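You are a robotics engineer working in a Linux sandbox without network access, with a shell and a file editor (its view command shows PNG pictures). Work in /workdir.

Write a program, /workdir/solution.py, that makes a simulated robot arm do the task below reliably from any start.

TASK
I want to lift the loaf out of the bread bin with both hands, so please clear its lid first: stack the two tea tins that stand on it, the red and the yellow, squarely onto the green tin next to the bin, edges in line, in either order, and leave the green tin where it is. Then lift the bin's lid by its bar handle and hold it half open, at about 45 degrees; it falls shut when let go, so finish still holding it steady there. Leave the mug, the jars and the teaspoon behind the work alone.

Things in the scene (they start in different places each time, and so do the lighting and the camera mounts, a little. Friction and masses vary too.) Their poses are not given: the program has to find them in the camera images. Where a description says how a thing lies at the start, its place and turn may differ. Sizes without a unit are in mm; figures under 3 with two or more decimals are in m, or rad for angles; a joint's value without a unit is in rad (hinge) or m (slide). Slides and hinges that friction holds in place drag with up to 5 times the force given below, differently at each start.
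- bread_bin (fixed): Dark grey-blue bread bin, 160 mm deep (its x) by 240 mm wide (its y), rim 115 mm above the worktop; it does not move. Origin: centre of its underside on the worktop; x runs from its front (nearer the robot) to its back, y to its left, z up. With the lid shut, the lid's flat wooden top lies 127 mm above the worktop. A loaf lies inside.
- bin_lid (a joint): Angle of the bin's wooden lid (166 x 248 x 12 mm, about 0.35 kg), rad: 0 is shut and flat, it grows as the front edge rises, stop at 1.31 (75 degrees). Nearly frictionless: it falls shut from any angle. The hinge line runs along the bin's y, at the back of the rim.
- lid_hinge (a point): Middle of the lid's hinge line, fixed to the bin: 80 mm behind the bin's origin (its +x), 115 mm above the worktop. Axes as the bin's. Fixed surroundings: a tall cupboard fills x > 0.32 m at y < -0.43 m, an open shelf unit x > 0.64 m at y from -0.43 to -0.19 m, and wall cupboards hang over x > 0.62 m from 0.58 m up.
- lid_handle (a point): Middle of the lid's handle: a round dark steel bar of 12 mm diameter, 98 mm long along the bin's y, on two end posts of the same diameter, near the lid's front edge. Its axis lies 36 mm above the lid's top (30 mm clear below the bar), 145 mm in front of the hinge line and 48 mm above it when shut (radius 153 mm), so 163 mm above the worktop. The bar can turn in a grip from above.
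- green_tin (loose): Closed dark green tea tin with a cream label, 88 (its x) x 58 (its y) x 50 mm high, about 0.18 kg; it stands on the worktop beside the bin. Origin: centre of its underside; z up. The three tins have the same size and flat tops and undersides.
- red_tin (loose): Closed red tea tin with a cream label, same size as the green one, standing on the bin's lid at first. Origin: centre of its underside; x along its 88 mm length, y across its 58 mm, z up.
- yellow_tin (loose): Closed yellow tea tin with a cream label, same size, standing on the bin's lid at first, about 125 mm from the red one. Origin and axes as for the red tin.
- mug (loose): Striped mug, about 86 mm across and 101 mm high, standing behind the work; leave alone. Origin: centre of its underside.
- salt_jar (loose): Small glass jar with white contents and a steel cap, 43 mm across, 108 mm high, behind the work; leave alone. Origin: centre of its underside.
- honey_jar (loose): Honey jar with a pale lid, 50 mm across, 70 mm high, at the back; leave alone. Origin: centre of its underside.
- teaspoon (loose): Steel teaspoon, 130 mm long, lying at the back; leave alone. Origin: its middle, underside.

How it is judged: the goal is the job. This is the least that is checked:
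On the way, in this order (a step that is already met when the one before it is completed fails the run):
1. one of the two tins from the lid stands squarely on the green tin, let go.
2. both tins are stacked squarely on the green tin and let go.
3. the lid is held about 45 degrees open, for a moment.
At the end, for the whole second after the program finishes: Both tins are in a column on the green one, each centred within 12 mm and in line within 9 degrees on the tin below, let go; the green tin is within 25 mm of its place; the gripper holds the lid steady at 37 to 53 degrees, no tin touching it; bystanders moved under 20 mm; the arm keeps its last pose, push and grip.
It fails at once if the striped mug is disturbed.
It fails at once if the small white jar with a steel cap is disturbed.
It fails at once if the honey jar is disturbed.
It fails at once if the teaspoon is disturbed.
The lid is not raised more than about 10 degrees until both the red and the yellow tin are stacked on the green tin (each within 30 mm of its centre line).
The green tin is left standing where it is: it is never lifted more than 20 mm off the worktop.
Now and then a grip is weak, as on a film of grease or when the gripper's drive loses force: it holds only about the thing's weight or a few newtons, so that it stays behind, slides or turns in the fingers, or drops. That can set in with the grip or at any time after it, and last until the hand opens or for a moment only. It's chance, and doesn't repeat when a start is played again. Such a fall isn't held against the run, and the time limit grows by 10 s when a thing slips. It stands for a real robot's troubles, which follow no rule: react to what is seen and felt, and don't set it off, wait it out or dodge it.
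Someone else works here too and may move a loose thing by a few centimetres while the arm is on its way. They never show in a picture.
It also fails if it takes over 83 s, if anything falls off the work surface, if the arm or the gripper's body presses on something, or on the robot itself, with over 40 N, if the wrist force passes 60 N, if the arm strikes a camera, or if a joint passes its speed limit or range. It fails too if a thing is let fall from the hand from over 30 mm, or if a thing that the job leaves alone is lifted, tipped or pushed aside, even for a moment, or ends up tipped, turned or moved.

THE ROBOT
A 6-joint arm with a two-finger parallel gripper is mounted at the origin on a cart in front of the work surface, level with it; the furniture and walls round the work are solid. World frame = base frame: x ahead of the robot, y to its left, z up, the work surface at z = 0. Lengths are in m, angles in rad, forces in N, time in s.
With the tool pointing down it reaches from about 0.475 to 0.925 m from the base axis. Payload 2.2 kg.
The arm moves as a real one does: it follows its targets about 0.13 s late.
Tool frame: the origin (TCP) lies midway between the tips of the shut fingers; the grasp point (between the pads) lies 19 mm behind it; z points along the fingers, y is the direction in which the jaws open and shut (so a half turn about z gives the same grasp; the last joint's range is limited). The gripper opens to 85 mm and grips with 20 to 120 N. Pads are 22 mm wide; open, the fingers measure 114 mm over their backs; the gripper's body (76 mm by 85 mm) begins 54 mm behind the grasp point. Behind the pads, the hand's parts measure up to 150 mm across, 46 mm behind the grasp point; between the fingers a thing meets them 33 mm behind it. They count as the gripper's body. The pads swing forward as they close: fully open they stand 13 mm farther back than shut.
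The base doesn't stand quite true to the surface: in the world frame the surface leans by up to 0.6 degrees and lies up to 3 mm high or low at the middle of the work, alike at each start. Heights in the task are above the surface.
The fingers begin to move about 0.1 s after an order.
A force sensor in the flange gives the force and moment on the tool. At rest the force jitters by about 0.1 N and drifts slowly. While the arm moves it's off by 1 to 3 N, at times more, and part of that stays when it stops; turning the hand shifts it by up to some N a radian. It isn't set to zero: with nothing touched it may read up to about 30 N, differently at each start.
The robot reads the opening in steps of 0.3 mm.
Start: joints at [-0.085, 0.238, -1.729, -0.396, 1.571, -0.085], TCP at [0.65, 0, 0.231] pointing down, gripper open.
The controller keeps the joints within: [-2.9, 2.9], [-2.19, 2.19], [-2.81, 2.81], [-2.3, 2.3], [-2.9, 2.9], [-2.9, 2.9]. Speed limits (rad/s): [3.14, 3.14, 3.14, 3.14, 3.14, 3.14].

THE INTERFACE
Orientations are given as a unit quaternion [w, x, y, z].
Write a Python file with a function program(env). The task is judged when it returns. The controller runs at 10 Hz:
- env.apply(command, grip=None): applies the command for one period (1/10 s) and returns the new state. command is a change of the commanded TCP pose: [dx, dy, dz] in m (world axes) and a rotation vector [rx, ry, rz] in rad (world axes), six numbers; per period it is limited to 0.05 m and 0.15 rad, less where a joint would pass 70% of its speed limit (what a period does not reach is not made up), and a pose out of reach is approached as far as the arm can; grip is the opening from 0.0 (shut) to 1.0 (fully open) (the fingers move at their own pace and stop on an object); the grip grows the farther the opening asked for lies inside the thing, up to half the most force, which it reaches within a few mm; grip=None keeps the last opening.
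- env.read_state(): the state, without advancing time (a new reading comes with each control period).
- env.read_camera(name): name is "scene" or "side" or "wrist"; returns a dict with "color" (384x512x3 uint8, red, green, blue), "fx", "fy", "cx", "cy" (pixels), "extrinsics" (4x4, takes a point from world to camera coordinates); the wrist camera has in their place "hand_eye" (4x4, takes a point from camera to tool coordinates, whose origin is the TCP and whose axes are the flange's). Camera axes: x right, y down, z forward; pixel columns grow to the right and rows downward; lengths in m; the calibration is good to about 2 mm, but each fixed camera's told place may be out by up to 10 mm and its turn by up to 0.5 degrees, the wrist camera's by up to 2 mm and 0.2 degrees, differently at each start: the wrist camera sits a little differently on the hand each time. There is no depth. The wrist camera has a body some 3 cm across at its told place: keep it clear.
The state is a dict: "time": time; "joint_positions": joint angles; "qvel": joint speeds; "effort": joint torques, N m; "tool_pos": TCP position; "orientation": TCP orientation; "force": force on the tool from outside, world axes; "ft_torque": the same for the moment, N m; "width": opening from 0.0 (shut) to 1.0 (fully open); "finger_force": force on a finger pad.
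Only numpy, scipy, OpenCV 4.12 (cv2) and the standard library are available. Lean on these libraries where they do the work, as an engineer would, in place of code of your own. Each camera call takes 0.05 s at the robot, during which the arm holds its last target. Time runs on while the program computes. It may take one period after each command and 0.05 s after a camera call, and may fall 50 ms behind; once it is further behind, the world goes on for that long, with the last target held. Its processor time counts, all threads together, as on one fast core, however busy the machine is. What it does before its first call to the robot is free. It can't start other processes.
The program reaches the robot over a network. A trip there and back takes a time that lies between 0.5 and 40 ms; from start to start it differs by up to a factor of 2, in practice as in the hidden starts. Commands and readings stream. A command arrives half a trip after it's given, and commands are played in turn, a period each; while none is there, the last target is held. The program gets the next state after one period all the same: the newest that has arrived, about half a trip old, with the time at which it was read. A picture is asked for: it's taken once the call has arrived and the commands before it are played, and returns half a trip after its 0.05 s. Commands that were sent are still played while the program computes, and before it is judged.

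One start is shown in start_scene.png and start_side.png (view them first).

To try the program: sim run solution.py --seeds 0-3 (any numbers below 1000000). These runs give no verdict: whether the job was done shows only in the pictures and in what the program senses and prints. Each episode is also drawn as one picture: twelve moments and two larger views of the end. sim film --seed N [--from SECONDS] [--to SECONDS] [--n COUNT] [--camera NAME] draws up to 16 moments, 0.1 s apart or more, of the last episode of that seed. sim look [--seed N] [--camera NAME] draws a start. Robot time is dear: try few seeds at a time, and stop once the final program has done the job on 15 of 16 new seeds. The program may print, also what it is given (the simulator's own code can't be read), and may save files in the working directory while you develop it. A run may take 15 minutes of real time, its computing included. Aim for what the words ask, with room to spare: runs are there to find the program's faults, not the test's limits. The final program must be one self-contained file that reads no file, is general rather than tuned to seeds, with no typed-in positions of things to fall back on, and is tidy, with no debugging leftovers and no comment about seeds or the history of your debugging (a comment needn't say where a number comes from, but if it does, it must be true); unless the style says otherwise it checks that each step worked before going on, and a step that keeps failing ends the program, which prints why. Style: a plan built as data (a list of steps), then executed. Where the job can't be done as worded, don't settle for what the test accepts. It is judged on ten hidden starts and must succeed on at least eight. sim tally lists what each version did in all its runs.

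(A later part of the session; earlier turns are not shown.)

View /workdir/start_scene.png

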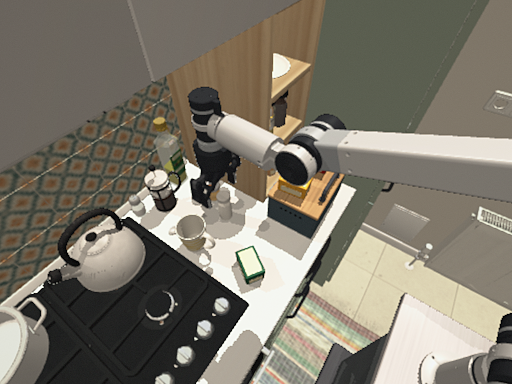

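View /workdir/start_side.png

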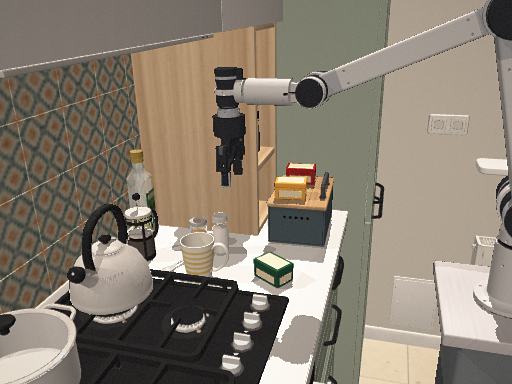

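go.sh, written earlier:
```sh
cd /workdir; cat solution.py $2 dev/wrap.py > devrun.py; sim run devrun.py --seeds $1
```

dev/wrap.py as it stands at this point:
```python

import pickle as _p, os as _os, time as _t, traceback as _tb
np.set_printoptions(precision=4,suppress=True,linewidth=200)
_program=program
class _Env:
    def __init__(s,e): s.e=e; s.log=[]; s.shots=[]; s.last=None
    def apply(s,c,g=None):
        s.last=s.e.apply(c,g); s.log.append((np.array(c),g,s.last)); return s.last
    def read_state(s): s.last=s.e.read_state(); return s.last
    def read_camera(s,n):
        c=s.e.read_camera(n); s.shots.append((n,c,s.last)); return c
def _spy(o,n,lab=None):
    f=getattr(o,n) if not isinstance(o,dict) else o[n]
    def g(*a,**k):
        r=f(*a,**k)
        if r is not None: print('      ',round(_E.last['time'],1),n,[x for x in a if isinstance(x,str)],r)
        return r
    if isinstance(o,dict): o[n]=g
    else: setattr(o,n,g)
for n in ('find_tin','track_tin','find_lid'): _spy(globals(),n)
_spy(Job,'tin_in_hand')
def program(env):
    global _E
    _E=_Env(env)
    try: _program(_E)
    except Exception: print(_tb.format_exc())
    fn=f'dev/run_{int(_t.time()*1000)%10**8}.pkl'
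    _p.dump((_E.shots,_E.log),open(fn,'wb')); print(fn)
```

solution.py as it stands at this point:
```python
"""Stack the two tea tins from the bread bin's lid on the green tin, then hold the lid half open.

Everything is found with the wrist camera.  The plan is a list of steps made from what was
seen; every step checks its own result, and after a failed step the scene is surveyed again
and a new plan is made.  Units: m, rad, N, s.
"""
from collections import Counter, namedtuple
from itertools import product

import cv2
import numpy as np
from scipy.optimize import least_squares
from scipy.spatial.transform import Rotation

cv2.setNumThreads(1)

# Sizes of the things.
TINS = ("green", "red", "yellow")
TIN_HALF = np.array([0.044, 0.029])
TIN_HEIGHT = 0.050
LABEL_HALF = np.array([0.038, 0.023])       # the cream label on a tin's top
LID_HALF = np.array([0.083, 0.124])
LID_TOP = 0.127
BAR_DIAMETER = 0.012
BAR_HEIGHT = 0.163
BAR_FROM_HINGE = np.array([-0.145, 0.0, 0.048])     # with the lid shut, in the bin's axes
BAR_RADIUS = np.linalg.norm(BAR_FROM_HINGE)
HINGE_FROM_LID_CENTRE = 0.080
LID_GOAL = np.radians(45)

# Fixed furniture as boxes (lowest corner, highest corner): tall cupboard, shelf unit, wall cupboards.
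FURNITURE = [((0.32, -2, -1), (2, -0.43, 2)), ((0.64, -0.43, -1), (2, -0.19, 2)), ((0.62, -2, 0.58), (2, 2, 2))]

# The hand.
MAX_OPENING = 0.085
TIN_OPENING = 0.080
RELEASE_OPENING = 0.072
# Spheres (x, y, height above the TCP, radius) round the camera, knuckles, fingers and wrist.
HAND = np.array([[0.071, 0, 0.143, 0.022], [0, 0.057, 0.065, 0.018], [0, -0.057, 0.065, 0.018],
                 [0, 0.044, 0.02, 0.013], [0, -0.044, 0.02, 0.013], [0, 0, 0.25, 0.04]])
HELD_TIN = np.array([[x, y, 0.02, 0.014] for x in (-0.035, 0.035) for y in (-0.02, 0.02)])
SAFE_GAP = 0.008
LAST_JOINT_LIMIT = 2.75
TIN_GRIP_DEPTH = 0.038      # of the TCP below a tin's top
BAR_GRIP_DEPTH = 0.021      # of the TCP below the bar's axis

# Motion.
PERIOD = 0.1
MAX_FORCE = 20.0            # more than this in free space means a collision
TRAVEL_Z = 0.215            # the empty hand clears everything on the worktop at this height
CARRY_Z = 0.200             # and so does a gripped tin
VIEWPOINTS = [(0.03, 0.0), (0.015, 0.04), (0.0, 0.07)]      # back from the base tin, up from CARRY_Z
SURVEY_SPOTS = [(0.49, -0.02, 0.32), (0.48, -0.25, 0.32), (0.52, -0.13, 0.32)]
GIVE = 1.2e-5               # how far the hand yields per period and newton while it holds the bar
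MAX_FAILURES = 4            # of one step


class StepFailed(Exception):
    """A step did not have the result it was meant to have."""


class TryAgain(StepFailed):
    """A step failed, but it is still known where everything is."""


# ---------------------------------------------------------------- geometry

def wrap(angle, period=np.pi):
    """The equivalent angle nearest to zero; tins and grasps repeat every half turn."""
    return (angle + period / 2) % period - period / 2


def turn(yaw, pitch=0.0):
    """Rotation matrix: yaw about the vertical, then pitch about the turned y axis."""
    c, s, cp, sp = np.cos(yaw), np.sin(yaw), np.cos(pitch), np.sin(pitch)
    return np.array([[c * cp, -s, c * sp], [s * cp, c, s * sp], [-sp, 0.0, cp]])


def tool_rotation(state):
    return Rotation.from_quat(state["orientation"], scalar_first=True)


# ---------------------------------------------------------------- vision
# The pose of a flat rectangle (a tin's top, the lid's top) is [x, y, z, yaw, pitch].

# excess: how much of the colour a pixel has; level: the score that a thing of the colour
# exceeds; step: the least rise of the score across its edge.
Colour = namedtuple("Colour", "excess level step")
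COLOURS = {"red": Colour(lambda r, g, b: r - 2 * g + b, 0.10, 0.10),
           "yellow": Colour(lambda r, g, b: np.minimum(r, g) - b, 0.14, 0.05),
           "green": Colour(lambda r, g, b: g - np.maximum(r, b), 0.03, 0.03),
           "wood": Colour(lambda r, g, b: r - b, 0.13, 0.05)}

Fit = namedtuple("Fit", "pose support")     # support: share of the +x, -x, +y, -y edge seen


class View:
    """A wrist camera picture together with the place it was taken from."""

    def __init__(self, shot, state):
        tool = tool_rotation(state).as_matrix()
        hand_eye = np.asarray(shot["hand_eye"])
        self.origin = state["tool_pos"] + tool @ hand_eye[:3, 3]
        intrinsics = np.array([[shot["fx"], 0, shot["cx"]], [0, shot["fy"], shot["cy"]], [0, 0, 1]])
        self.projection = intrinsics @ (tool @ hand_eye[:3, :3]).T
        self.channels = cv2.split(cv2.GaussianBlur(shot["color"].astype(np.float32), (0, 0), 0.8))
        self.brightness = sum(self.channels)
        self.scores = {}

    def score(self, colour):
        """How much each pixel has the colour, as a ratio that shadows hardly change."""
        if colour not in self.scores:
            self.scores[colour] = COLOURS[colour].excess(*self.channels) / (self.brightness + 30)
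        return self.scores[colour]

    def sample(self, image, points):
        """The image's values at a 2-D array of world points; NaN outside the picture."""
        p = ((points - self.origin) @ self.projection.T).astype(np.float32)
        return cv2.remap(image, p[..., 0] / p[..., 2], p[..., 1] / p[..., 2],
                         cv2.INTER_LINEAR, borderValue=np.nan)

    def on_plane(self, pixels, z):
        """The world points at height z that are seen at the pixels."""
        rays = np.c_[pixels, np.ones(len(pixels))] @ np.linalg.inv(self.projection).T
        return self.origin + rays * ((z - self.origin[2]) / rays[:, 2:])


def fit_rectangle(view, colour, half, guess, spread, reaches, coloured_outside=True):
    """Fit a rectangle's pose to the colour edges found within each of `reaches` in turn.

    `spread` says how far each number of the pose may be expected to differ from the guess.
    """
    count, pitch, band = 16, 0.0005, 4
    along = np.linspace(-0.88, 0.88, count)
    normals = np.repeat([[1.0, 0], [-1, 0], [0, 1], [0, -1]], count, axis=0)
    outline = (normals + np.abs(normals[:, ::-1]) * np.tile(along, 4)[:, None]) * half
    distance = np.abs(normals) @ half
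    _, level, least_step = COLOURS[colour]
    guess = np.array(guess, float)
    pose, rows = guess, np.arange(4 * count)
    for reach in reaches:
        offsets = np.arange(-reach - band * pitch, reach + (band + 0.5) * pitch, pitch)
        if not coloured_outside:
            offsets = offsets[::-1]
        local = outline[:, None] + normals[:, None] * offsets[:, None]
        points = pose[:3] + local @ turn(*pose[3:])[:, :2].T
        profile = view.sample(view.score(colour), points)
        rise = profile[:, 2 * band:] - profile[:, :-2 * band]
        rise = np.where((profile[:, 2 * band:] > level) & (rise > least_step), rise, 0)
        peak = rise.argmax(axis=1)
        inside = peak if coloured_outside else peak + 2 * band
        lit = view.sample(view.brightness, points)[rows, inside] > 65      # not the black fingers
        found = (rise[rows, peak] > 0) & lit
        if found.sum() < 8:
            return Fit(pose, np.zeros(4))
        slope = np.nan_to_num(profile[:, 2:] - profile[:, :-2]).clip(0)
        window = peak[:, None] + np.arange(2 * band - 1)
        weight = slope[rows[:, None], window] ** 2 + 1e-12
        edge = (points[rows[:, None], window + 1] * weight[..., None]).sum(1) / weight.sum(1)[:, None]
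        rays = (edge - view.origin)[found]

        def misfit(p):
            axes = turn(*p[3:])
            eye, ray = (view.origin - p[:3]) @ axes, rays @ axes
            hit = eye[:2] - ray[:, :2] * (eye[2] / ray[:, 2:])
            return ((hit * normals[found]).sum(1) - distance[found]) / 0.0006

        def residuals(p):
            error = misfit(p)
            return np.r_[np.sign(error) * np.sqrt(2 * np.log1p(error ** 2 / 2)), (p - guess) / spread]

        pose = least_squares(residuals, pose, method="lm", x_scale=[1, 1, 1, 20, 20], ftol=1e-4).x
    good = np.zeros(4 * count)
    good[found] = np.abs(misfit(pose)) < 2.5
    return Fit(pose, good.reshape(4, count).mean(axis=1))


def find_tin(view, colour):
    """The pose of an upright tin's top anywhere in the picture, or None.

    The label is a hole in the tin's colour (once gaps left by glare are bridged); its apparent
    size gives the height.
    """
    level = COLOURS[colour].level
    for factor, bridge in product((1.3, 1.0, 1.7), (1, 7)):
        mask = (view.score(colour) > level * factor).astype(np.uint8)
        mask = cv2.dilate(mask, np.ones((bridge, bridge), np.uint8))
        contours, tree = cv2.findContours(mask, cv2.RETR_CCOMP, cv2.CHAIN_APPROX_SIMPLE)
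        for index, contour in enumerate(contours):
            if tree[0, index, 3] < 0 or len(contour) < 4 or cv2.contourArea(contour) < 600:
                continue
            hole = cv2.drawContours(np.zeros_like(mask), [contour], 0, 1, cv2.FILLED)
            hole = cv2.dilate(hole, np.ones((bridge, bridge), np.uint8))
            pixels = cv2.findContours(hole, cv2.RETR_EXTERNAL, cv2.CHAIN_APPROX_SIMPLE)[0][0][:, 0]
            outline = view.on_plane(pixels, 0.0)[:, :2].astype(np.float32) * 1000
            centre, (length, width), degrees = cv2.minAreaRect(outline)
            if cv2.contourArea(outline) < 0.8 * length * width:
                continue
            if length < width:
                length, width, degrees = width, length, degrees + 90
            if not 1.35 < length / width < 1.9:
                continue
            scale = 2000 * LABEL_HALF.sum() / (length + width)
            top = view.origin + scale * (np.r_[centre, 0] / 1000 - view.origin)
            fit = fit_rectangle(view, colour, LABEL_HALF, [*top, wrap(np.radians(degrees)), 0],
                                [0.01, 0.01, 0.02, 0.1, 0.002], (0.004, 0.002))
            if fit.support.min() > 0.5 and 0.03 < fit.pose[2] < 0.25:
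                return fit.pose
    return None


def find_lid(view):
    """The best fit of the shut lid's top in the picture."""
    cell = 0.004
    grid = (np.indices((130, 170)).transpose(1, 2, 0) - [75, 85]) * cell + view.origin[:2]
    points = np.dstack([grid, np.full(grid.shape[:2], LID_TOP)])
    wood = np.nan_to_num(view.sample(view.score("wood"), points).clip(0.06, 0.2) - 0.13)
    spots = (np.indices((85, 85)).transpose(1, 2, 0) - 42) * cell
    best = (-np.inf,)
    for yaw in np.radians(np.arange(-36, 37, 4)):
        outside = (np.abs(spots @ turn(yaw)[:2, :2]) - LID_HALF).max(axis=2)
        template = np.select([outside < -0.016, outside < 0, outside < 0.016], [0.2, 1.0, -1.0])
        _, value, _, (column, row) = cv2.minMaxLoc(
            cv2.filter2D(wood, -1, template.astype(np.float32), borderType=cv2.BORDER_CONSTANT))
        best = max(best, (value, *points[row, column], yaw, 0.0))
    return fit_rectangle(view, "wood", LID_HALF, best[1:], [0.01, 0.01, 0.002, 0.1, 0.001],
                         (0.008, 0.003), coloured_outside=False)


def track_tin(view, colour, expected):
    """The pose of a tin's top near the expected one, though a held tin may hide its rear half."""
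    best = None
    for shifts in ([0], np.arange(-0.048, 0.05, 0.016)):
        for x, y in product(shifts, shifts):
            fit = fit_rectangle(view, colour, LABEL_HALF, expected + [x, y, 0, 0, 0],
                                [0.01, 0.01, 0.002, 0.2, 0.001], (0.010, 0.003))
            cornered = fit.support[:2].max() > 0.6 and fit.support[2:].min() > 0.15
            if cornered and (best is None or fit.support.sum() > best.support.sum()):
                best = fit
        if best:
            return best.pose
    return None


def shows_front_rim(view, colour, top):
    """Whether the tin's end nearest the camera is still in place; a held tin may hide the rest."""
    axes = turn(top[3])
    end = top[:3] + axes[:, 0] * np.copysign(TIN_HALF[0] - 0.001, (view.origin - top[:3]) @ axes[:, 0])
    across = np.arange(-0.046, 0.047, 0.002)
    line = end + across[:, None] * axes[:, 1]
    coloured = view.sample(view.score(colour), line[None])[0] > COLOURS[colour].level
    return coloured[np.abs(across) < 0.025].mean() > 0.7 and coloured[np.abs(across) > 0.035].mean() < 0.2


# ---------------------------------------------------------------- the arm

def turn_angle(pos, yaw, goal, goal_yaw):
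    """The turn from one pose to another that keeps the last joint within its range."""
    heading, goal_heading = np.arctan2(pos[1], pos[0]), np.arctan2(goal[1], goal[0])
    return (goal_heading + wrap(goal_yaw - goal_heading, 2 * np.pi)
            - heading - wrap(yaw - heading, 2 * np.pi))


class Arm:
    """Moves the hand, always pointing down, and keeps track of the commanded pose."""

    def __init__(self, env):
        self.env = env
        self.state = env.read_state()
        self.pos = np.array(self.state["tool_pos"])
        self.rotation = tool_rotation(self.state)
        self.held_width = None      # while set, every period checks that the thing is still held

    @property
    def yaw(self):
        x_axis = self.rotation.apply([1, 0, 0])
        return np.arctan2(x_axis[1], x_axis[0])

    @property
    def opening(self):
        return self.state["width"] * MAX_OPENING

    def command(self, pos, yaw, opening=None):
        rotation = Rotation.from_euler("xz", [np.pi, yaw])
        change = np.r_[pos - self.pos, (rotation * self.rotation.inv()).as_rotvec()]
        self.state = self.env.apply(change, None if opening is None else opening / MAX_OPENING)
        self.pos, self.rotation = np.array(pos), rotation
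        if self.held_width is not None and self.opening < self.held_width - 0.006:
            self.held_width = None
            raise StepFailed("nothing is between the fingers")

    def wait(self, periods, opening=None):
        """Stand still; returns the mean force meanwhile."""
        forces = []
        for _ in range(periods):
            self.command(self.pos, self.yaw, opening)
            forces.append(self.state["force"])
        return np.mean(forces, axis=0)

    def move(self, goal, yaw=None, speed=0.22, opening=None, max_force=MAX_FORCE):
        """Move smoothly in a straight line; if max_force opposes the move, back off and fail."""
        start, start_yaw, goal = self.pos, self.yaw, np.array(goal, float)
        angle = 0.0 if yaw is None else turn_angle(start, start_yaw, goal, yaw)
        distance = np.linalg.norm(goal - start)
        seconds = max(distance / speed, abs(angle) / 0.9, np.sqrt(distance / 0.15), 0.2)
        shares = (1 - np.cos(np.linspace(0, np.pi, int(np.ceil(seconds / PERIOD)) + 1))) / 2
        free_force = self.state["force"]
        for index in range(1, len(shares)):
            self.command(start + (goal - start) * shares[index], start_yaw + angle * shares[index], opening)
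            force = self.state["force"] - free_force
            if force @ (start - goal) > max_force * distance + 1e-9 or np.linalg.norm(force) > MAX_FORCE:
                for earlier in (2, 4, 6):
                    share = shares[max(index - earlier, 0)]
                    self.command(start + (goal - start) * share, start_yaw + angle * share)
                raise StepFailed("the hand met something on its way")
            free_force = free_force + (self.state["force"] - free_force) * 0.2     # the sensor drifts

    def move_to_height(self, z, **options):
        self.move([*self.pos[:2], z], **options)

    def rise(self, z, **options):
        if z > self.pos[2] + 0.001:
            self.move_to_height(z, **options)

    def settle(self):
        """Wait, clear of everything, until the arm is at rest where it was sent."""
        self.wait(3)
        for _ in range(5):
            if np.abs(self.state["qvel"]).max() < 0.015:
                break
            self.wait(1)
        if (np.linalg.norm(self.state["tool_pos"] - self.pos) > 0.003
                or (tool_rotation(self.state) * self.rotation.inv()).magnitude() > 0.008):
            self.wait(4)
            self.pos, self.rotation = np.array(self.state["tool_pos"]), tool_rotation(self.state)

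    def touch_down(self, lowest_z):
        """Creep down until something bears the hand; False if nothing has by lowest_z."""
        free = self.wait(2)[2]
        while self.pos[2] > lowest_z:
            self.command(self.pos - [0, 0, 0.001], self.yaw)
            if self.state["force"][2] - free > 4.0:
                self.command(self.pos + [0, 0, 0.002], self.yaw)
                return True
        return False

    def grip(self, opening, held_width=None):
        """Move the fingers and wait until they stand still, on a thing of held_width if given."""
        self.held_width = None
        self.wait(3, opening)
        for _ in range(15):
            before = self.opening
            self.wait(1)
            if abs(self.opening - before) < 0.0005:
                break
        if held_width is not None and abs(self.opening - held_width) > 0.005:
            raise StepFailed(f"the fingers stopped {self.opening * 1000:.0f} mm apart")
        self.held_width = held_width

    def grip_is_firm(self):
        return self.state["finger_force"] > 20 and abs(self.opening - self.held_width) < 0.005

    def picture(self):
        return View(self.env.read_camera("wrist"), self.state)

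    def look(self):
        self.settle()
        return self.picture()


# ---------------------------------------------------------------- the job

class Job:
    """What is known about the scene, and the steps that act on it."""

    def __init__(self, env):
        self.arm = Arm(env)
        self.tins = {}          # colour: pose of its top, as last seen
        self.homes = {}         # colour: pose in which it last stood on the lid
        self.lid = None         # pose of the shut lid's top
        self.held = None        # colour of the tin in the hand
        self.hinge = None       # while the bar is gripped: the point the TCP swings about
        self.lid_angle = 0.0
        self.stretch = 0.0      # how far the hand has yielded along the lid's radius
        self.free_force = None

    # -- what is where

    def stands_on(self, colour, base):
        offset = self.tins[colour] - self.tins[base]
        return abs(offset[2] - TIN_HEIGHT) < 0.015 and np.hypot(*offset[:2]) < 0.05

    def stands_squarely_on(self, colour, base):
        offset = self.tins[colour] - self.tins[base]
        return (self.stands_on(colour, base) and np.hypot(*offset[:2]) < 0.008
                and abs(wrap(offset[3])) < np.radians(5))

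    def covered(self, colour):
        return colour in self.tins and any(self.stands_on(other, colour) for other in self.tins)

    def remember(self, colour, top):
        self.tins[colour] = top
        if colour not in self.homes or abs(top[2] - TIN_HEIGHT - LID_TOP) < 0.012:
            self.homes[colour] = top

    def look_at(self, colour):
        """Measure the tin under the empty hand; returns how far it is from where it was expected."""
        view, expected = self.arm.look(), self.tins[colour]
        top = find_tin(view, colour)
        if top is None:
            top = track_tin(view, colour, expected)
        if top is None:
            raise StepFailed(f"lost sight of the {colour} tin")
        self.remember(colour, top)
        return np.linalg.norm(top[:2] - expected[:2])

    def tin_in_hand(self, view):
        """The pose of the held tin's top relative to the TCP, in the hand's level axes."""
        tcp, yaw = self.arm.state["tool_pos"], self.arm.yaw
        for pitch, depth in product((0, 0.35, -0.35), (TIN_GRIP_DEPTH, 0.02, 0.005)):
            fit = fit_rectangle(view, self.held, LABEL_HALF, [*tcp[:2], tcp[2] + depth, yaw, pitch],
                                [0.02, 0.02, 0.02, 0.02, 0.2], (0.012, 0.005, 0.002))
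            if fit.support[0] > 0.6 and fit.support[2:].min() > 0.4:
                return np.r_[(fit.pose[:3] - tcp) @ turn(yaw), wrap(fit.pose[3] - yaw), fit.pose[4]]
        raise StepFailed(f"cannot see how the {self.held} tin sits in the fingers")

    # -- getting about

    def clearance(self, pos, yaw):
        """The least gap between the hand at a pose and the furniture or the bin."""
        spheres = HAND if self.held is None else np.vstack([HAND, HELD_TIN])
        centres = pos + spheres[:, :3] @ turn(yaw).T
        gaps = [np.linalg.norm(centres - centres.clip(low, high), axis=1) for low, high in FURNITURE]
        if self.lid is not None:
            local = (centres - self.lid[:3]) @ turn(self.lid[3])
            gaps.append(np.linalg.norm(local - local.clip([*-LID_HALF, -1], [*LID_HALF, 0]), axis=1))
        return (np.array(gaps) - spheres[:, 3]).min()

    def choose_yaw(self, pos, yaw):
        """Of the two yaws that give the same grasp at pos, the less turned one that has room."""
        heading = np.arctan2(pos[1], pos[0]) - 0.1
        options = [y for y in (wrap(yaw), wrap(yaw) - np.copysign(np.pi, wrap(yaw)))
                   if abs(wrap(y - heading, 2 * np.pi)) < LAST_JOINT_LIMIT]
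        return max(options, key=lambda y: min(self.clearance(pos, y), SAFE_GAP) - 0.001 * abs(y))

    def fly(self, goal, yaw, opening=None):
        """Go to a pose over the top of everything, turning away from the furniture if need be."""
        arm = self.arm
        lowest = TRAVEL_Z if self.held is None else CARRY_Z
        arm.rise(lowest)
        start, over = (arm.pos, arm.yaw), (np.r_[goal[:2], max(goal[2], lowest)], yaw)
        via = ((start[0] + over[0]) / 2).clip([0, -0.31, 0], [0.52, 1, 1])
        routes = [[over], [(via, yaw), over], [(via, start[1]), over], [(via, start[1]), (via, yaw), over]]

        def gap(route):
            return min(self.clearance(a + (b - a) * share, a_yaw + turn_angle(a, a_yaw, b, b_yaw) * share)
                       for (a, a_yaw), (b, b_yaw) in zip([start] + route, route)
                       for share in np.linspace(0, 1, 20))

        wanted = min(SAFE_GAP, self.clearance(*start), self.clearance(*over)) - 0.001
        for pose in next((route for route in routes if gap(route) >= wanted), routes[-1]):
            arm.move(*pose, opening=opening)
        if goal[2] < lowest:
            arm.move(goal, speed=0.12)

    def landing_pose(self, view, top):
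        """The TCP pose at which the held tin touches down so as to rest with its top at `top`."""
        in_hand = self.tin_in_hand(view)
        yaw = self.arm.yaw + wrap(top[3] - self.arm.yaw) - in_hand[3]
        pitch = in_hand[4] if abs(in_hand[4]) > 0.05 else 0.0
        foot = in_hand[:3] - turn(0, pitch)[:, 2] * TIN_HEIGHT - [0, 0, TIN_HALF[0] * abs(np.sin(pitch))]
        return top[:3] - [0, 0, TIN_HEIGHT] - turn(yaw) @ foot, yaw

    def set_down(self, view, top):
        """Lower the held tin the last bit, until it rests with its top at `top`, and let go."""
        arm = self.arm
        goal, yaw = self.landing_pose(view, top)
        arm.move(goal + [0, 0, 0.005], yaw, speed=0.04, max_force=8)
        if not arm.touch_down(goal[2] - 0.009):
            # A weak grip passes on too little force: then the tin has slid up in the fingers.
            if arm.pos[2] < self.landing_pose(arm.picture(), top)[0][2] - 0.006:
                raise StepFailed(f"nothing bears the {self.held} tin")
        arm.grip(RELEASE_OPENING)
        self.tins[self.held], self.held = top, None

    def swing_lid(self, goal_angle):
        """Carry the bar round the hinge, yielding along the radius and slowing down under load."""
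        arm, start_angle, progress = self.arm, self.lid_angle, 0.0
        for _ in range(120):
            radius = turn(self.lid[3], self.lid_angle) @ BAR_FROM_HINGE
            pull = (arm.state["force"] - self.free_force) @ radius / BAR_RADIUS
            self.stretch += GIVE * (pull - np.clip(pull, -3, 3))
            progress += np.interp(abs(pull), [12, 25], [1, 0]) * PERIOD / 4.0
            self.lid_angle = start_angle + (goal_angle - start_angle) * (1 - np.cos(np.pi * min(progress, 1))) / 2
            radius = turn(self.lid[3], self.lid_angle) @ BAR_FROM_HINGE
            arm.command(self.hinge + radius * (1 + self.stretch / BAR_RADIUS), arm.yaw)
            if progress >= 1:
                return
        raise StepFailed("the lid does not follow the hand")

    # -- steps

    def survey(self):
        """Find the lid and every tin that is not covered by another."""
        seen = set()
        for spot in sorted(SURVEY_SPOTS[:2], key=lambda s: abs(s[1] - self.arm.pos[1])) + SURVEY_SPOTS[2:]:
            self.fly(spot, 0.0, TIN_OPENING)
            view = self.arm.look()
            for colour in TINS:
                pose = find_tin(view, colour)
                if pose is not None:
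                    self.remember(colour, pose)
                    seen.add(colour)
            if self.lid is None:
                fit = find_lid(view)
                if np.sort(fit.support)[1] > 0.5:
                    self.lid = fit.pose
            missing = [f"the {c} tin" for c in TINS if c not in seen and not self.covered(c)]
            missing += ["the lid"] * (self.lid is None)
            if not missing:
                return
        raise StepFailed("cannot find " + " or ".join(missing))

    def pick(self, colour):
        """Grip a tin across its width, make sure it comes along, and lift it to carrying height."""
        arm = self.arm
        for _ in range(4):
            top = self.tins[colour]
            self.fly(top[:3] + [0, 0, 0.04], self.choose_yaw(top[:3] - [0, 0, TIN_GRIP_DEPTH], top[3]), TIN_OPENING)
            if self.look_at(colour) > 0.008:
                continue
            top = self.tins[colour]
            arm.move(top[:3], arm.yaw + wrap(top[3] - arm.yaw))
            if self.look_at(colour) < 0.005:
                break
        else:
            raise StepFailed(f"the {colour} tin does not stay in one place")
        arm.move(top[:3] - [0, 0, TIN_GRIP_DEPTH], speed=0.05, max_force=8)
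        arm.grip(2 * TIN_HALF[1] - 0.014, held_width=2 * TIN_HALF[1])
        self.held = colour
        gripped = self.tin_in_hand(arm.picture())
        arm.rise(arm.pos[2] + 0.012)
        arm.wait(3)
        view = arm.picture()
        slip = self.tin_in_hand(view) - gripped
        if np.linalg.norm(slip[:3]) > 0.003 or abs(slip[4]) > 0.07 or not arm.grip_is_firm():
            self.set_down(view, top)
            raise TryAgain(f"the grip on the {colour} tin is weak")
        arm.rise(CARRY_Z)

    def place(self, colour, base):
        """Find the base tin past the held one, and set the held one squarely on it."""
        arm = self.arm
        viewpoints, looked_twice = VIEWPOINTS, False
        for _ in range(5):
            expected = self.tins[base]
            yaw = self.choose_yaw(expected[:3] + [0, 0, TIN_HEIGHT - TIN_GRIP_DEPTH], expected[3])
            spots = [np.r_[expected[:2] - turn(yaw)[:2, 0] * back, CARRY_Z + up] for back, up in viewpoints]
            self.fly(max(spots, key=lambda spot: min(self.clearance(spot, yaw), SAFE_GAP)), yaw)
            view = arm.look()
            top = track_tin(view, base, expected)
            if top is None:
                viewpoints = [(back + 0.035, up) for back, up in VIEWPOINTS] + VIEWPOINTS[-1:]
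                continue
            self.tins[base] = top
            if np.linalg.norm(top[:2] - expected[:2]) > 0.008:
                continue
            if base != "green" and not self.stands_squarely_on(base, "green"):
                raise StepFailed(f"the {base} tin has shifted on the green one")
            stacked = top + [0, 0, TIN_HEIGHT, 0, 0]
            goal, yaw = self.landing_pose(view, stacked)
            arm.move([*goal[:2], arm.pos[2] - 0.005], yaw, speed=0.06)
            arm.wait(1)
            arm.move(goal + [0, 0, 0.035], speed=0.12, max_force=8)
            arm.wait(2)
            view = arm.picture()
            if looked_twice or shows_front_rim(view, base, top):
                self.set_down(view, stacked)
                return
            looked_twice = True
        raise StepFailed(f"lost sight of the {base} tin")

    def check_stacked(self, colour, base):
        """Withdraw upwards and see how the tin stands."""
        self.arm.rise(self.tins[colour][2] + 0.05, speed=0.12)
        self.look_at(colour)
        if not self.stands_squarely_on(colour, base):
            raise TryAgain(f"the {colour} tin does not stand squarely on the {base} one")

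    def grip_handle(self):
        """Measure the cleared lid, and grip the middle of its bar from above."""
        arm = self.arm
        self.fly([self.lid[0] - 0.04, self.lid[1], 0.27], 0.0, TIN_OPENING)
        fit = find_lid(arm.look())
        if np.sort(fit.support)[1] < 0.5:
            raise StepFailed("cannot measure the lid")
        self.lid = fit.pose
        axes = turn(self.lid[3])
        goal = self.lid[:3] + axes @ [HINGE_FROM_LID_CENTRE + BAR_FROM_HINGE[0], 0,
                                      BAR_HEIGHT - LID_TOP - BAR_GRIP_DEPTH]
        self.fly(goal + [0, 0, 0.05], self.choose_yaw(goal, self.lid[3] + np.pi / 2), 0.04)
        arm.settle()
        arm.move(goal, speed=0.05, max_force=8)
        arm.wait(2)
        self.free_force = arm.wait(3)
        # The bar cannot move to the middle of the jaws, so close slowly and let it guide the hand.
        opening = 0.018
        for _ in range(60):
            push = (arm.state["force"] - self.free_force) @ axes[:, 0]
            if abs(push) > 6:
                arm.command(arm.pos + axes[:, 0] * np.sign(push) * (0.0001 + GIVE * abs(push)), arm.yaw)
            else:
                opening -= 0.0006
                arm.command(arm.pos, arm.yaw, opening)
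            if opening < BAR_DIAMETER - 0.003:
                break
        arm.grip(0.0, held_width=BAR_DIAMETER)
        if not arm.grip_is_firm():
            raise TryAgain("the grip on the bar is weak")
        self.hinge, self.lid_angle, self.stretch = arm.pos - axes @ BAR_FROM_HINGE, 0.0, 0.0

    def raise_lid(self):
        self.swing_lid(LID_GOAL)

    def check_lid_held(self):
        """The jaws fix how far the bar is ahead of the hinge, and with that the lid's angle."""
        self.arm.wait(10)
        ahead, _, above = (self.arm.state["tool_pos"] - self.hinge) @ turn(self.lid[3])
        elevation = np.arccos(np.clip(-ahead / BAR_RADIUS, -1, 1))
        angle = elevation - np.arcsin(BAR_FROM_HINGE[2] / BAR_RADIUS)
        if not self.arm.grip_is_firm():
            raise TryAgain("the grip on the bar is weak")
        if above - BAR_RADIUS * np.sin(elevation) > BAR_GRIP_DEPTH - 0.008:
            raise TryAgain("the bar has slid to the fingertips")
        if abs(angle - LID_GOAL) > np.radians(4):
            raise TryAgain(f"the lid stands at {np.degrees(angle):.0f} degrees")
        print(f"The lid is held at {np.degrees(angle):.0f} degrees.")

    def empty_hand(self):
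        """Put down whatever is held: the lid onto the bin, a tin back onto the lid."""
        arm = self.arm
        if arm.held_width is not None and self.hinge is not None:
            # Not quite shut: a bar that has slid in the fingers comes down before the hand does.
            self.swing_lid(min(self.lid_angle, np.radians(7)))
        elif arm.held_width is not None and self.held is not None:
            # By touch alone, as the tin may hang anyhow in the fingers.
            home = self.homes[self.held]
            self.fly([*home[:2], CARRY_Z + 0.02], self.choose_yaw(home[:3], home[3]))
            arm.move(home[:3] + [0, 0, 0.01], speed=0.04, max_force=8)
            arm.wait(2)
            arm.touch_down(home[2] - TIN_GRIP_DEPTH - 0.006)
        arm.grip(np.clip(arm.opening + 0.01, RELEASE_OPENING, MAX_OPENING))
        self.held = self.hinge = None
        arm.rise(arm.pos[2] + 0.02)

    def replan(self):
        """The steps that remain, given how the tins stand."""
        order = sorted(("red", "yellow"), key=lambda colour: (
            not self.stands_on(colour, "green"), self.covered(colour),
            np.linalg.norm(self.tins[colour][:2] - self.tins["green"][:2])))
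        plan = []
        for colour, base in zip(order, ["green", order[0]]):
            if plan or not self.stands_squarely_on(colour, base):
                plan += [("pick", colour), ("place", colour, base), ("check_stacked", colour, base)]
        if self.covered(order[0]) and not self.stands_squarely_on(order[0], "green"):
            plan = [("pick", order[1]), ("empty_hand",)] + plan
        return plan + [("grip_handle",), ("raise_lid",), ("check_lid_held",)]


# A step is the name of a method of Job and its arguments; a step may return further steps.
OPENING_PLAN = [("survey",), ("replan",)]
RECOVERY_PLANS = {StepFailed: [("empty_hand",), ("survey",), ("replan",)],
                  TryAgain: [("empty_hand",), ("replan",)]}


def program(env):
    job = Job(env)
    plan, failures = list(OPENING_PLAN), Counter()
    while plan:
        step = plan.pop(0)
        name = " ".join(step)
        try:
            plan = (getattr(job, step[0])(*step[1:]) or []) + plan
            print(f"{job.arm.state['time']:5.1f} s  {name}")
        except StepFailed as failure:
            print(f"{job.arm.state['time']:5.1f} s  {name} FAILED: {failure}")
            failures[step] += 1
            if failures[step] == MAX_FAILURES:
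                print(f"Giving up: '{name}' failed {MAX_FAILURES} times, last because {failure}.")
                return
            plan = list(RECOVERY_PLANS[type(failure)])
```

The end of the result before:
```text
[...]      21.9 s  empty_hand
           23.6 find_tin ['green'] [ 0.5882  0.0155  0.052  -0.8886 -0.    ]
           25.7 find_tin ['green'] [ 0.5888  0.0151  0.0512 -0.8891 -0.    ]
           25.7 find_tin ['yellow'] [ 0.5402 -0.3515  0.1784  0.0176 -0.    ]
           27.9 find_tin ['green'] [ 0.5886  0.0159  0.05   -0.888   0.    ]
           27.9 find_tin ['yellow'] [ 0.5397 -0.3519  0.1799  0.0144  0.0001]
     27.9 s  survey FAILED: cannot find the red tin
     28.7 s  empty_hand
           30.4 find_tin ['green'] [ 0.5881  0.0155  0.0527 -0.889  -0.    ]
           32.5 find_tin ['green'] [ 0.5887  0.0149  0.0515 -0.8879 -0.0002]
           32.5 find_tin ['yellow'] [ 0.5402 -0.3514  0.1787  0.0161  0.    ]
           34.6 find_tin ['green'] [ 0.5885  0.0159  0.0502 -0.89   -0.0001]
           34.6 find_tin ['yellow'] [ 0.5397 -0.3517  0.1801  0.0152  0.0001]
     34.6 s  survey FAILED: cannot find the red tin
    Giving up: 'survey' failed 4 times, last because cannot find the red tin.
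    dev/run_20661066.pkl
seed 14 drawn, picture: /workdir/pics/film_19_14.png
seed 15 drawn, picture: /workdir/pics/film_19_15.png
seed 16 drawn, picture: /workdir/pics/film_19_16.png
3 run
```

```bash
cd /workdir; sim film --seed 14 --from 9.6 --to 11.1 --n 16 --camera side; sim film --seed 16 --from 9.0 --to 10.5 --n 16 --camera side; python3 -c "
import pickle,cv2,numpy as np
I=[]
for f in ('20657912','20661066'):
    sh,log=pickle.load(open(f'dev/run_{f}.pkl','rb'))
    I.append(np.hstack([c['color'][...,::-1] for n,c,s in sh if s['time']>11][:3]))
cv2.imwrite('m.png',np.vstack(I))"; ls -t pics | head -2
```

View /workdir/m.png

```text
picture: /workdir/pics/part_0_14.png
picture: /workdir/pics/part_1_16.png
part_1_16.png
part_0_14.png
```

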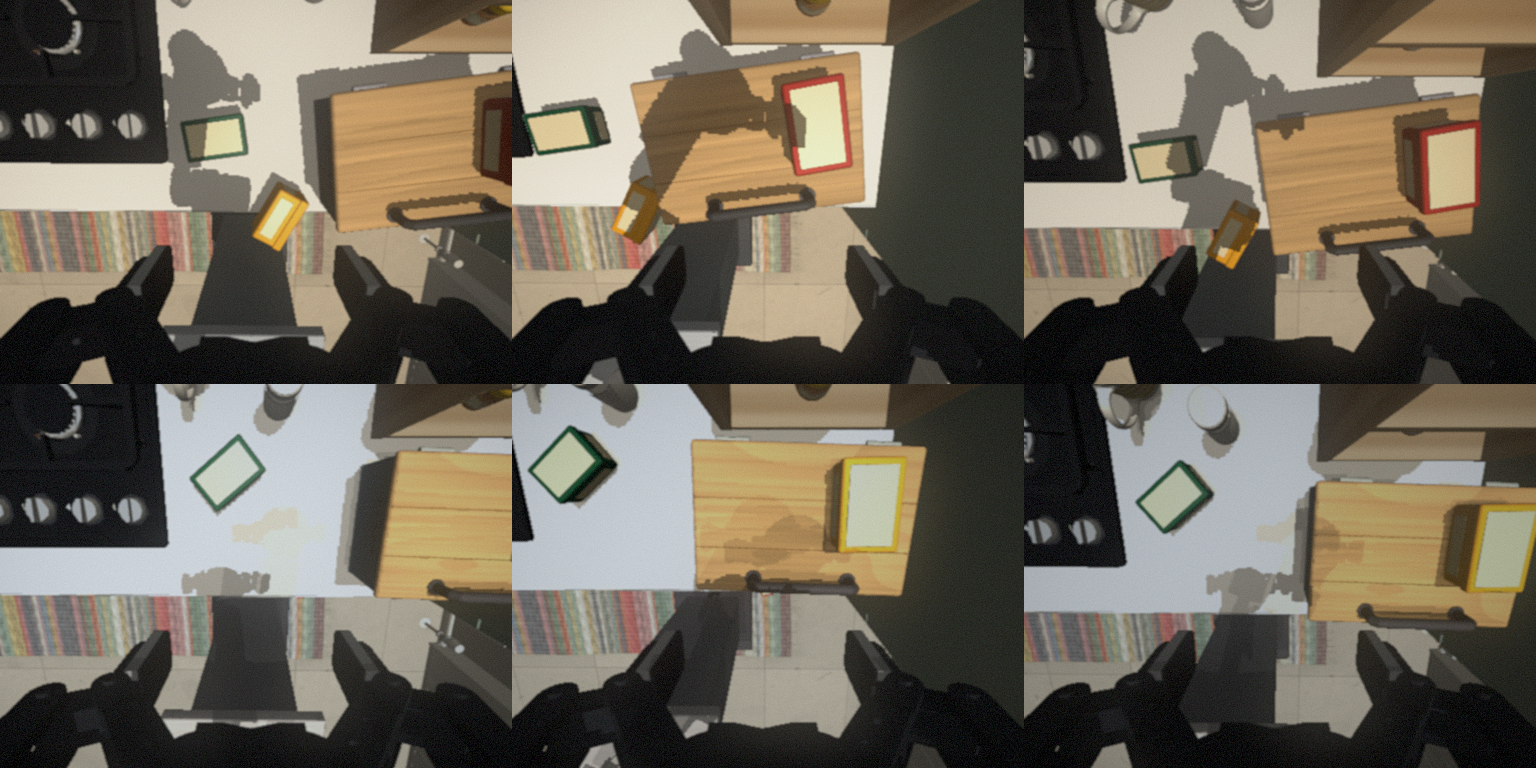

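```bash
cd /workdir; python3 - <<'E'
s=open('solution.py').read()
def rep(a,b):
    global s
    assert s.count(a)==1,(s.count(a),a)
    s=s.replace(a,b)
def between(a,b,new):
    global s
    i=s.index(a);j=s.index(b,i);s=s[:i]+new+s[j:]
between("    def clearance(","    def landing_pose(",'''    def crowding(self, pos, yaw):
        """By how much, in all, the hand at a pose comes nearer to things than SAFE_GAP."""
        spheres = HAND if self.held is None else np.vstack([HAND, HELD_TIN])
        centres = pos + spheres[:, :3] @ turn(yaw).T
        boxes = [(np.zeros(5), box) for box in FURNITURE]
        boxes += [(top, TIN_BOX) for colour, top in self.tins.items() if colour != self.held]
        if self.lid is not None:
            boxes += [(self.lid, BIN_BOX), (self.lid, HANDLE_BOX)]
        total = 0.0
        for pose, (low, high) in boxes:
            local = (centres - pose[:3]) @ turn(pose[3])
            gaps = np.linalg.norm(local - local.clip(low, high), axis=1) - spheres[:, 3]
            total += (SAFE_GAP - gaps).clip(0).sum()
        return total

    def choose_yaw(self, pos, yaw):
        """Of the two yaws that give the same grasp at pos, the less turned one that has room."""
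        heading = np.arctan2(pos[1], pos[0]) - 0.1      # of the first joint
        options = [y for y in (wrap(yaw), wrap(yaw) - np.copysign(np.pi, wrap(yaw)))
                   if abs(wrap(y - heading, 2 * np.pi)) < LAST_JOINT_LIMIT]
        return min(options, key=lambda y: self.crowding(pos, y) + 0.001 * abs(y))

    def routes(self, goal, yaw):
        """Ways from here to above a goal, the lowest and most direct first, the safest last."""
        pos, start_yaw = self.arm.pos, self.arm.yaw
        for level in [TRAVEL_Z] if self.held is None else [CARRY_Z, TRAVEL_Z]:
            start, end = np.r_[pos[:2], max(pos[2], level)], np.r_[goal[:2], max(goal[2], level)]
            near, far = start.clip(*ROOM_TO_TURN), end.clip(*ROOM_TO_TURN)
            for vias in ([], [(near, yaw)], [(near, start_yaw)], [(far, yaw)], [(near, start_yaw), (far, yaw)]):
                yield [(start, start_yaw), *vias, (end, yaw)]

    def fly(self, goal, yaw, opening=None):
        """Go to a pose by the first route that has room all the way."""
        for route in self.routes(goal, yaw):
            allowed = max(self.crowding(*route[0]), self.crowding(*route[-1])) + 0.001
            if all(self.crowding(a + (b - a) * share, a_yaw + turn_angle(a, a_yaw, b, b_yaw) * share) < allowed
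                   for (a, a_yaw), (b, b_yaw) in zip(route, route[1:]) for share in np.linspace(0, 1, 24)):
                break
        self.arm.rise(route[0][0][2])
        for pose in route[1:]:
            self.arm.move(*pose, opening=opening)
        if goal[2] < self.arm.pos[2] - 0.001:
            self.arm.move(goal, speed=0.12)

''')
between("# The hand.","MAX_OPENING",'''# The same for things that are found, each about the middle of its top.
TIN_BOX = ((*-TIN_HALF, -TIN_HEIGHT), (*TIN_HALF, 0))
BIN_BOX = ((*-LID_HALF, -LID_TOP), (*LID_HALF, 0))
HANDLE_BOX = ((-0.071, -0.056, 0), (-0.059, 0.056, 0.042))
# Where the TCP may be for the hand to turn freely without touching the furniture.
ROOM_TO_TURN = ((0, -0.31, 0), (0.52, 1, 1))

# The hand.
''')
between("HELD_TIN =","SAFE_GAP",'''HELD_TIN = np.array([[x, y, 0.002, 0.014] for x in (-0.035, 0, 0.035) for y in (-0.02, 0.02)])
''')
between("TRAVEL_Z = ","SURVEY_SPOTS",'''TRAVEL_Z = 0.215            # TCP height at which the hand, even with a tin, clears everything
CARRY_Z = 0.157             # a tin is carried just over the lid where there is room, in case it drops
VIEWPOINTS = [(0.03, 0.0), (0.015, 0.05), (0.0, 0.11)]      # back from the base tin, up from CARRY_Z
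''')
rep("self.fly(max(spots, key=lambda spot: min(self.clearance(spot, yaw), SAFE_GAP)), yaw)","self.fly(min(spots, key=lambda spot: self.crowding(spot, yaw)), yaw)")
rep("arm.rise(arm.pos[2] + 0.012)","arm.rise(arm.pos[2] + 0.018)")
rep("        arm.rise(CARRY_Z)\n","")
rep("Grip a tin across its width, make sure it comes along, and lift it to carrying height.","Grip a tin across its width, lift it a little and make sure that it comes along.")
rep("            self.fly([*home[:2], CARRY_Z + 0.02],","            arm.rise(TRAVEL_Z)\n            self.fly([*home[:2], TRAVEL_Z],")
rep("arm.move([*goal[:2], arm.pos[2] - 0.005], yaw, speed=0.06)","arm.move([*goal[:2], max(arm.pos[2], goal[2] + 0.035)], yaw, speed=0.06)")
open('solution.py','w').write(s)

w=open('dev/wrap.py').read()
w=w.replace("    try: _program(_E)","    first=[env.read_camera(n)['color'] for n in ('scene','side')]\n    try: _program(_E)")
w=w.replace("    fn=f","    last=[env.read_camera(n) for n in ('scene','side','wrist')]\n    fn=f").replace("print(fn)","print(fn); _p.dump((first,last),open(fn.replace('run_','ends_'),'wb'))")
open('dev/wrap.py','w').write(w)
E
bash dev/go.sh 14 dev/f3.py | grep -v -e tin_in_hand -e find_ ;  bash dev/go.sh 15-19 | grep -v -e tin_in_hand -e find_lid
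```

```text
seed 14: ran (34.07 s)
  peaks (forces smoothed over 0.04 s; joint_speed as a share of its limit): {'wrist_N': 4.13, 'joint_speed': 0.55}
  printed:
      3.7 s  survey
      3.7 s  replan
      8.4 s  pick yellow
    INJECT drop
     10.0 s  place yellow green FAILED: nothing is between the fingers
     10.9 s  empty_hand
     16.3 s  survey FAILED: cannot find the yellow tin
     17.1 s  empty_hand
     21.4 s  survey FAILED: cannot find the yellow tin
     22.3 s  empty_hand
     26.5 s  survey FAILED: cannot find the yellow tin
     27.4 s  empty_hand
     32.5 s  survey FAILED: cannot find the yellow tin
    Giving up: 'survey' failed 4 times, last because cannot find the yellow tin.
    dev/run_20793658.pkl
seed 14 drawn, picture: /workdir/pics/film_20_14.png
1 run
seed 15: ran (56.73 s)
  peaks (forces smoothed over 0.04 s; joint_speed as a share of its limit): {'wrist_N': 25.74, 'joint_speed': 0.45}
  printed:
           2.0 find_tin ['green'] [0.6466 0.0549 0.0503 0.4507 0.0002]
           2.0 find_tin ['yellow'] [ 0.5407 -0.2062  0.1775 -0.0419  0.    ]
           3.7 find_tin ['red'] [ 0.5471 -0.3174  0.1796 -0.0898  0.    ]
           3.7 find_tin ['yellow'] [ 0.5411 -0.2031  0.1764 -0.0447  0.0001]
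      3.7 s  survey
      3.7 s  replan
           5.5 find_tin ['yellow'] [ 0.5398 -0.2042  0.1786 -0.0455  0.0007]
           6.9 find_tin ['yellow'] [ 0.5398 -0.204   0.179  -0.0438  0.0009]
      9.1 s  pick yellow
           11.8 track_tin ['green'] [0.645  0.0534 0.0488 0.4505 0.0002]
     15.6 s  place yellow green
           16.7 find_tin ['yellow'] [0.6461 0.054  0.0981 0.4533 0.0007]
     16.7 s  check_stacked yellow green
           28.1 track_tin ['red'] [ 0.5485 -0.3215  0.1813 -0.0892 -0.0001]
           29.2 find_tin ['red'] [ 0.5487 -0.321   0.1808 -0.0885 -0.0008]
     31.4 s  pick red
           36.7 track_tin ['yellow'] [0.6467 0.0542 0.0966 0.4559 0.0007]
     40.0 s  place red yellow
           41.1 find_tin ['red'] [0.6484 0.055  0.15   0.4563 0.0006]
     41.1 s  check_stacked red yellow
     49.7 s  grip_handle
     54.2 s  raise_lid
    The lid is held at 44 degrees.
     55.2 s  check_lid_held
    dev/run_20855479.pkl
seed 16: ran (45.2 s)
  peaks (forces smoothed over 0.04 s; joint_speed as a share of its limit): {'wrist_N': 22.22, 'joint_speed': 0.49}
  printed:
           2.0 find_tin ['green'] [ 0.5752  0.0034  0.051  -0.9216 -0.    ]
           3.7 find_tin ['green'] [ 0.5755  0.0031  0.0509 -0.9162 -0.0003]
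           3.7 find_tin ['red'] [ 0.5453 -0.2352  0.1796 -0.1351  0.    ]
           3.7 find_tin ['yellow'] [ 0.5402 -0.3514  0.1784  0.0156  0.0001]
      3.7 s  survey
      3.7 s  replan
           5.0 find_tin ['red'] [ 0.5444 -0.2348  0.1797 -0.1374  0.0004]
           5.9 find_tin ['red'] [ 0.5441 -0.2347  0.1799 -0.1381  0.0007]
      8.0 s  pick red
           10.1 track_tin ['green'] [ 0.575   0.0052  0.0493 -0.9165 -0.0002]
     14.0 s  place red green
           15.1 find_tin ['red'] [ 0.5767  0.0052  0.0996 -0.9139  0.0003]
     15.1 s  check_stacked red green
           18.9 find_tin ['yellow'] [ 0.539  -0.3496  0.1798  0.0151  0.0006]
           19.9 find_tin ['yellow'] [ 0.5388 -0.3496  0.1802  0.0162  0.0008]
     21.9 s  pick yellow
           24.8 track_tin ['red'] [ 0.5769  0.0048  0.099  -0.9124  0.0003]
     28.4 s  place yellow red
           29.4 track_tin ['yellow'] [ 0.5785  0.0066  0.1488 -0.9098  0.0004]
     29.4 s  check_stacked yellow red
     38.5 s  grip_handle
     42.7 s  raise_lid
    The lid is held at 44 degrees.
     43.7 s  check_lid_held
    dev/run_20847260.pkl
seed 17: ran (56.08 s)
  peaks (forces smoothed over 0.04 s; joint_speed as a share of its limit): {'wrist_N': 28.87, 'joint_speed': 0.42}
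  printed:
           2.0 find_tin ['green'] [ 0.553  -0.2788  0.061  -1.5539 -0.0004]
           2.0 find_tin ['red'] [0.528  0.0376 0.1802 0.1393 0.    ]
           2.0 find_tin ['yellow'] [ 0.543  -0.0909  0.1778 -0.0508  0.    ]
           3.7 find_tin ['green'] [ 0.5535 -0.2832  0.0548 -1.5547 -0.    ]
           3.7 find_tin ['yellow'] [ 0.5439 -0.0888  0.1778 -0.0499 -0.0001]
           5.1 find_tin ['green'] [ 0.5539 -0.2807  0.0597 -1.5488 -0.0002]
           5.1 find_tin ['red'] [ 0.5288  0.0369  0.1811  0.1436 -0.0002]
           5.1 find_tin ['yellow'] [ 0.5431 -0.0894  0.1776 -0.0513  0.0002]
      5.1 s  survey FAILED: cannot find the lid
      6.0 s  empty_hand
           7.2 find_tin ['green'] [ 0.5531 -0.2787  0.0608 -1.5517 -0.0003]
           7.2 find_tin ['red'] [ 0.528   0.0378  0.1799  0.1416 -0.    ]
           7.2 find_tin ['yellow'] [ 0.5431 -0.0906  0.1777 -0.0506  0.    ]
           8.9 find_tin ['green'] [ 0.5535 -0.2832  0.0546 -1.5495 -0.    ]
           8.9 find_tin ['yellow'] [ 0.5439 -0.0887  0.1776 -0.0502  0.    ]
           10.3 find_tin ['green'] [ 0.5539 -0.2807  0.0596 -1.5506 -0.0002]
           10.3 find_tin ['red'] [ 0.5287  0.037   0.181   0.1435 -0.0001]
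           10.3 find_tin ['yellow'] [ 0.5431 -0.0894  0.1777 -0.051   0.0002]
     10.3 s  survey FAILED: cannot find the lid
     11.1 s  empty_hand
           12.3 find_tin ['green'] [ 0.5531 -0.2788  0.0607 -1.5504 -0.0003]
           12.3 find_tin ['red'] [ 0.528   0.0378  0.18    0.1418 -0.    ]
           12.3 find_tin ['yellow'] [ 0.5431 -0.0906  0.1778 -0.0511  0.    ]
     12.3 s  survey
     12.3 s  replan
           13.7 find_tin ['yellow'] [ 0.5419 -0.0899  0.1778 -0.0515  0.0004]
           14.7 find_tin ['yellow'] [ 0.5417 -0.0899  0.1783 -0.0504  0.0008]
     16.8 s  pick yellow
           18.8 track_tin ['green'] [ 0.5527 -0.2831  0.0561 -1.5501 -0.0003]
     23.1 s  place yellow green
           24.2 find_tin ['yellow'] [ 0.5538 -0.2837  0.1023 -1.5506  0.0003]
     24.2 s  check_stacked yellow green
           28.0 find_tin ['red'] [0.527  0.0379 0.1787 0.1405 0.0003]
           29.4 find_tin ['red'] [0.5266 0.0378 0.1785 0.141  0.0006]
     31.4 s  pick red
           33.7 track_tin ['yellow'] [ 0.5538 -0.2842  0.101  -1.552   0.0003]
     37.1 s  place red yellow
           38.2 find_tin ['red'] [ 0.5551 -0.285   0.1541 -1.5557 -0.0001]
     38.2 s  check_stacked red yellow
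     49.1 s  grip_handle
     53.5 s  raise_lid
    The lid is held at 45 degrees.
     54.5 s  check_lid_held
    dev/run_20850872.pkl
seed 18: ran (49.31 s)
  peaks (forces smoothed over 0.04 s; joint_speed as a share of its limit): {'wrist_N': 15.81, 'joint_speed': 0.45}
  printed:
           2.0 find_tin ['green'] [ 0.5281 -0.0584  0.0542 -0.7549  0.    ]
           2.0 find_tin ['yellow'] [ 0.5475 -0.2198  0.1801 -0.0132 -0.0002]
           3.7 find_tin ['green'] [ 0.5288 -0.0603  0.0559 -0.7486 -0.0003]
           3.7 find_tin ['red'] [ 0.5473 -0.3351  0.184   0.0348 -0.    ]
           3.7 find_tin ['yellow'] [ 0.5482 -0.2187  0.179  -0.0118 -0.    ]
      3.7 s  survey
      3.7 s  replan
           7.7 find_tin ['yellow'] [ 0.5522 -0.2187  0.1796 -0.0159 -0.0006]
           8.6 find_tin ['yellow'] [ 0.5522 -0.2186  0.1796 -0.0141 -0.0009]
     10.7 s  pick yellow
           13.7 track_tin ['green'] [ 0.5277 -0.0574  0.0537 -0.7526 -0.0003]
     17.8 s  place yellow green
           18.9 find_tin ['yellow'] [ 0.529  -0.0567  0.1007 -0.7464  0.0005]
     18.9 s  check_stacked yellow green
           22.6 find_tin ['red'] [ 0.551  -0.3349  0.1823  0.0373 -0.0002]
           23.6 find_tin ['red'] [ 0.5511 -0.335   0.1819  0.036  -0.0006]
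     25.6 s  pick red
           29.1 track_tin ['yellow'] [ 0.5293 -0.0571  0.0996 -0.7494  0.0005]
     32.6 s  place red yellow
           33.7 find_tin ['red'] [ 0.5315 -0.0573  0.1525 -0.7506  0.0001]
     33.7 s  check_stacked red yellow
     42.7 s  grip_handle
     46.8 s  raise_lid
    The lid is held at 45 degrees.
     47.8 s  check_lid_held
    dev/run_20863319.pkl
seed 19: ran (47.52 s)
  peaks (forces smoothed over 0.04 s; joint_speed as a share of its limit): {'wrist_N': 22.7, 'joint_speed': 0.43}
  printed:
           2.0 find_tin ['green'] [ 0.5945 -0.0199  0.0471  1.1644 -0.    ]
           2.0 find_tin ['yellow'] [ 0.5441 -0.2083  0.1783 -0.1139 -0.    ]
           3.7 find_tin ['green'] [ 0.5948 -0.0212  0.0532  1.1625  0.0006]
           3.7 find_tin ['red'] [ 0.5299 -0.3318  0.1818 -0.1204 -0.    ]
           3.7 find_tin ['yellow'] [ 0.545  -0.2064  0.1761 -0.1116  0.0001]
      3.7 s  survey
      3.7 s  replan
           5.5 find_tin ['yellow'] [ 0.5431 -0.2067  0.1774 -0.1141  0.0007]
           6.5 find_tin ['yellow'] [ 0.5427 -0.2068  0.1777 -0.1145  0.0008]
      8.5 s  pick yellow
           11.8 track_tin ['green'] [ 0.5924 -0.0219  0.0505  1.1629  0.0006]
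     15.9 s  place yellow green
           17.0 track_tin ['yellow'] [ 0.5948 -0.0179  0.0999  1.1722  0.0007]
     17.0 s  check_stacked yellow green
           21.1 find_tin ['red'] [ 0.529  -0.3315  0.1802 -0.1228  0.0004]
           22.0 find_tin ['red'] [ 0.5286 -0.3314  0.1802 -0.123   0.0006]
     24.1 s  pick red
           27.9 track_tin ['yellow'] [ 0.5951 -0.0183  0.0979  1.1669  0.0007]
     31.3 s  place red yellow
           32.4 track_tin ['red'] [ 0.5976 -0.0146  0.1504  1.1765  0.0008]
     32.4 s  check_stacked red yellow
     40.7 s  grip_handle
     45.0 s  raise_lid
    The lid is held at 45 degrees.
     46.0 s  check_lid_held
    dev/run_20892227.pkl
seed 15 drawn, picture: /workdir/pics/film_25_15.png
seed 16 drawn, picture: /workdir/pics/film_25_16.png
seed 17 drawn, picture: /workdir/pics/film_25_17.png
seed 18 drawn, picture: /workdir/pics/film_25_18.png
seed 19 drawn, picture: /workdir/pics/film_25_19.png
5 run
```

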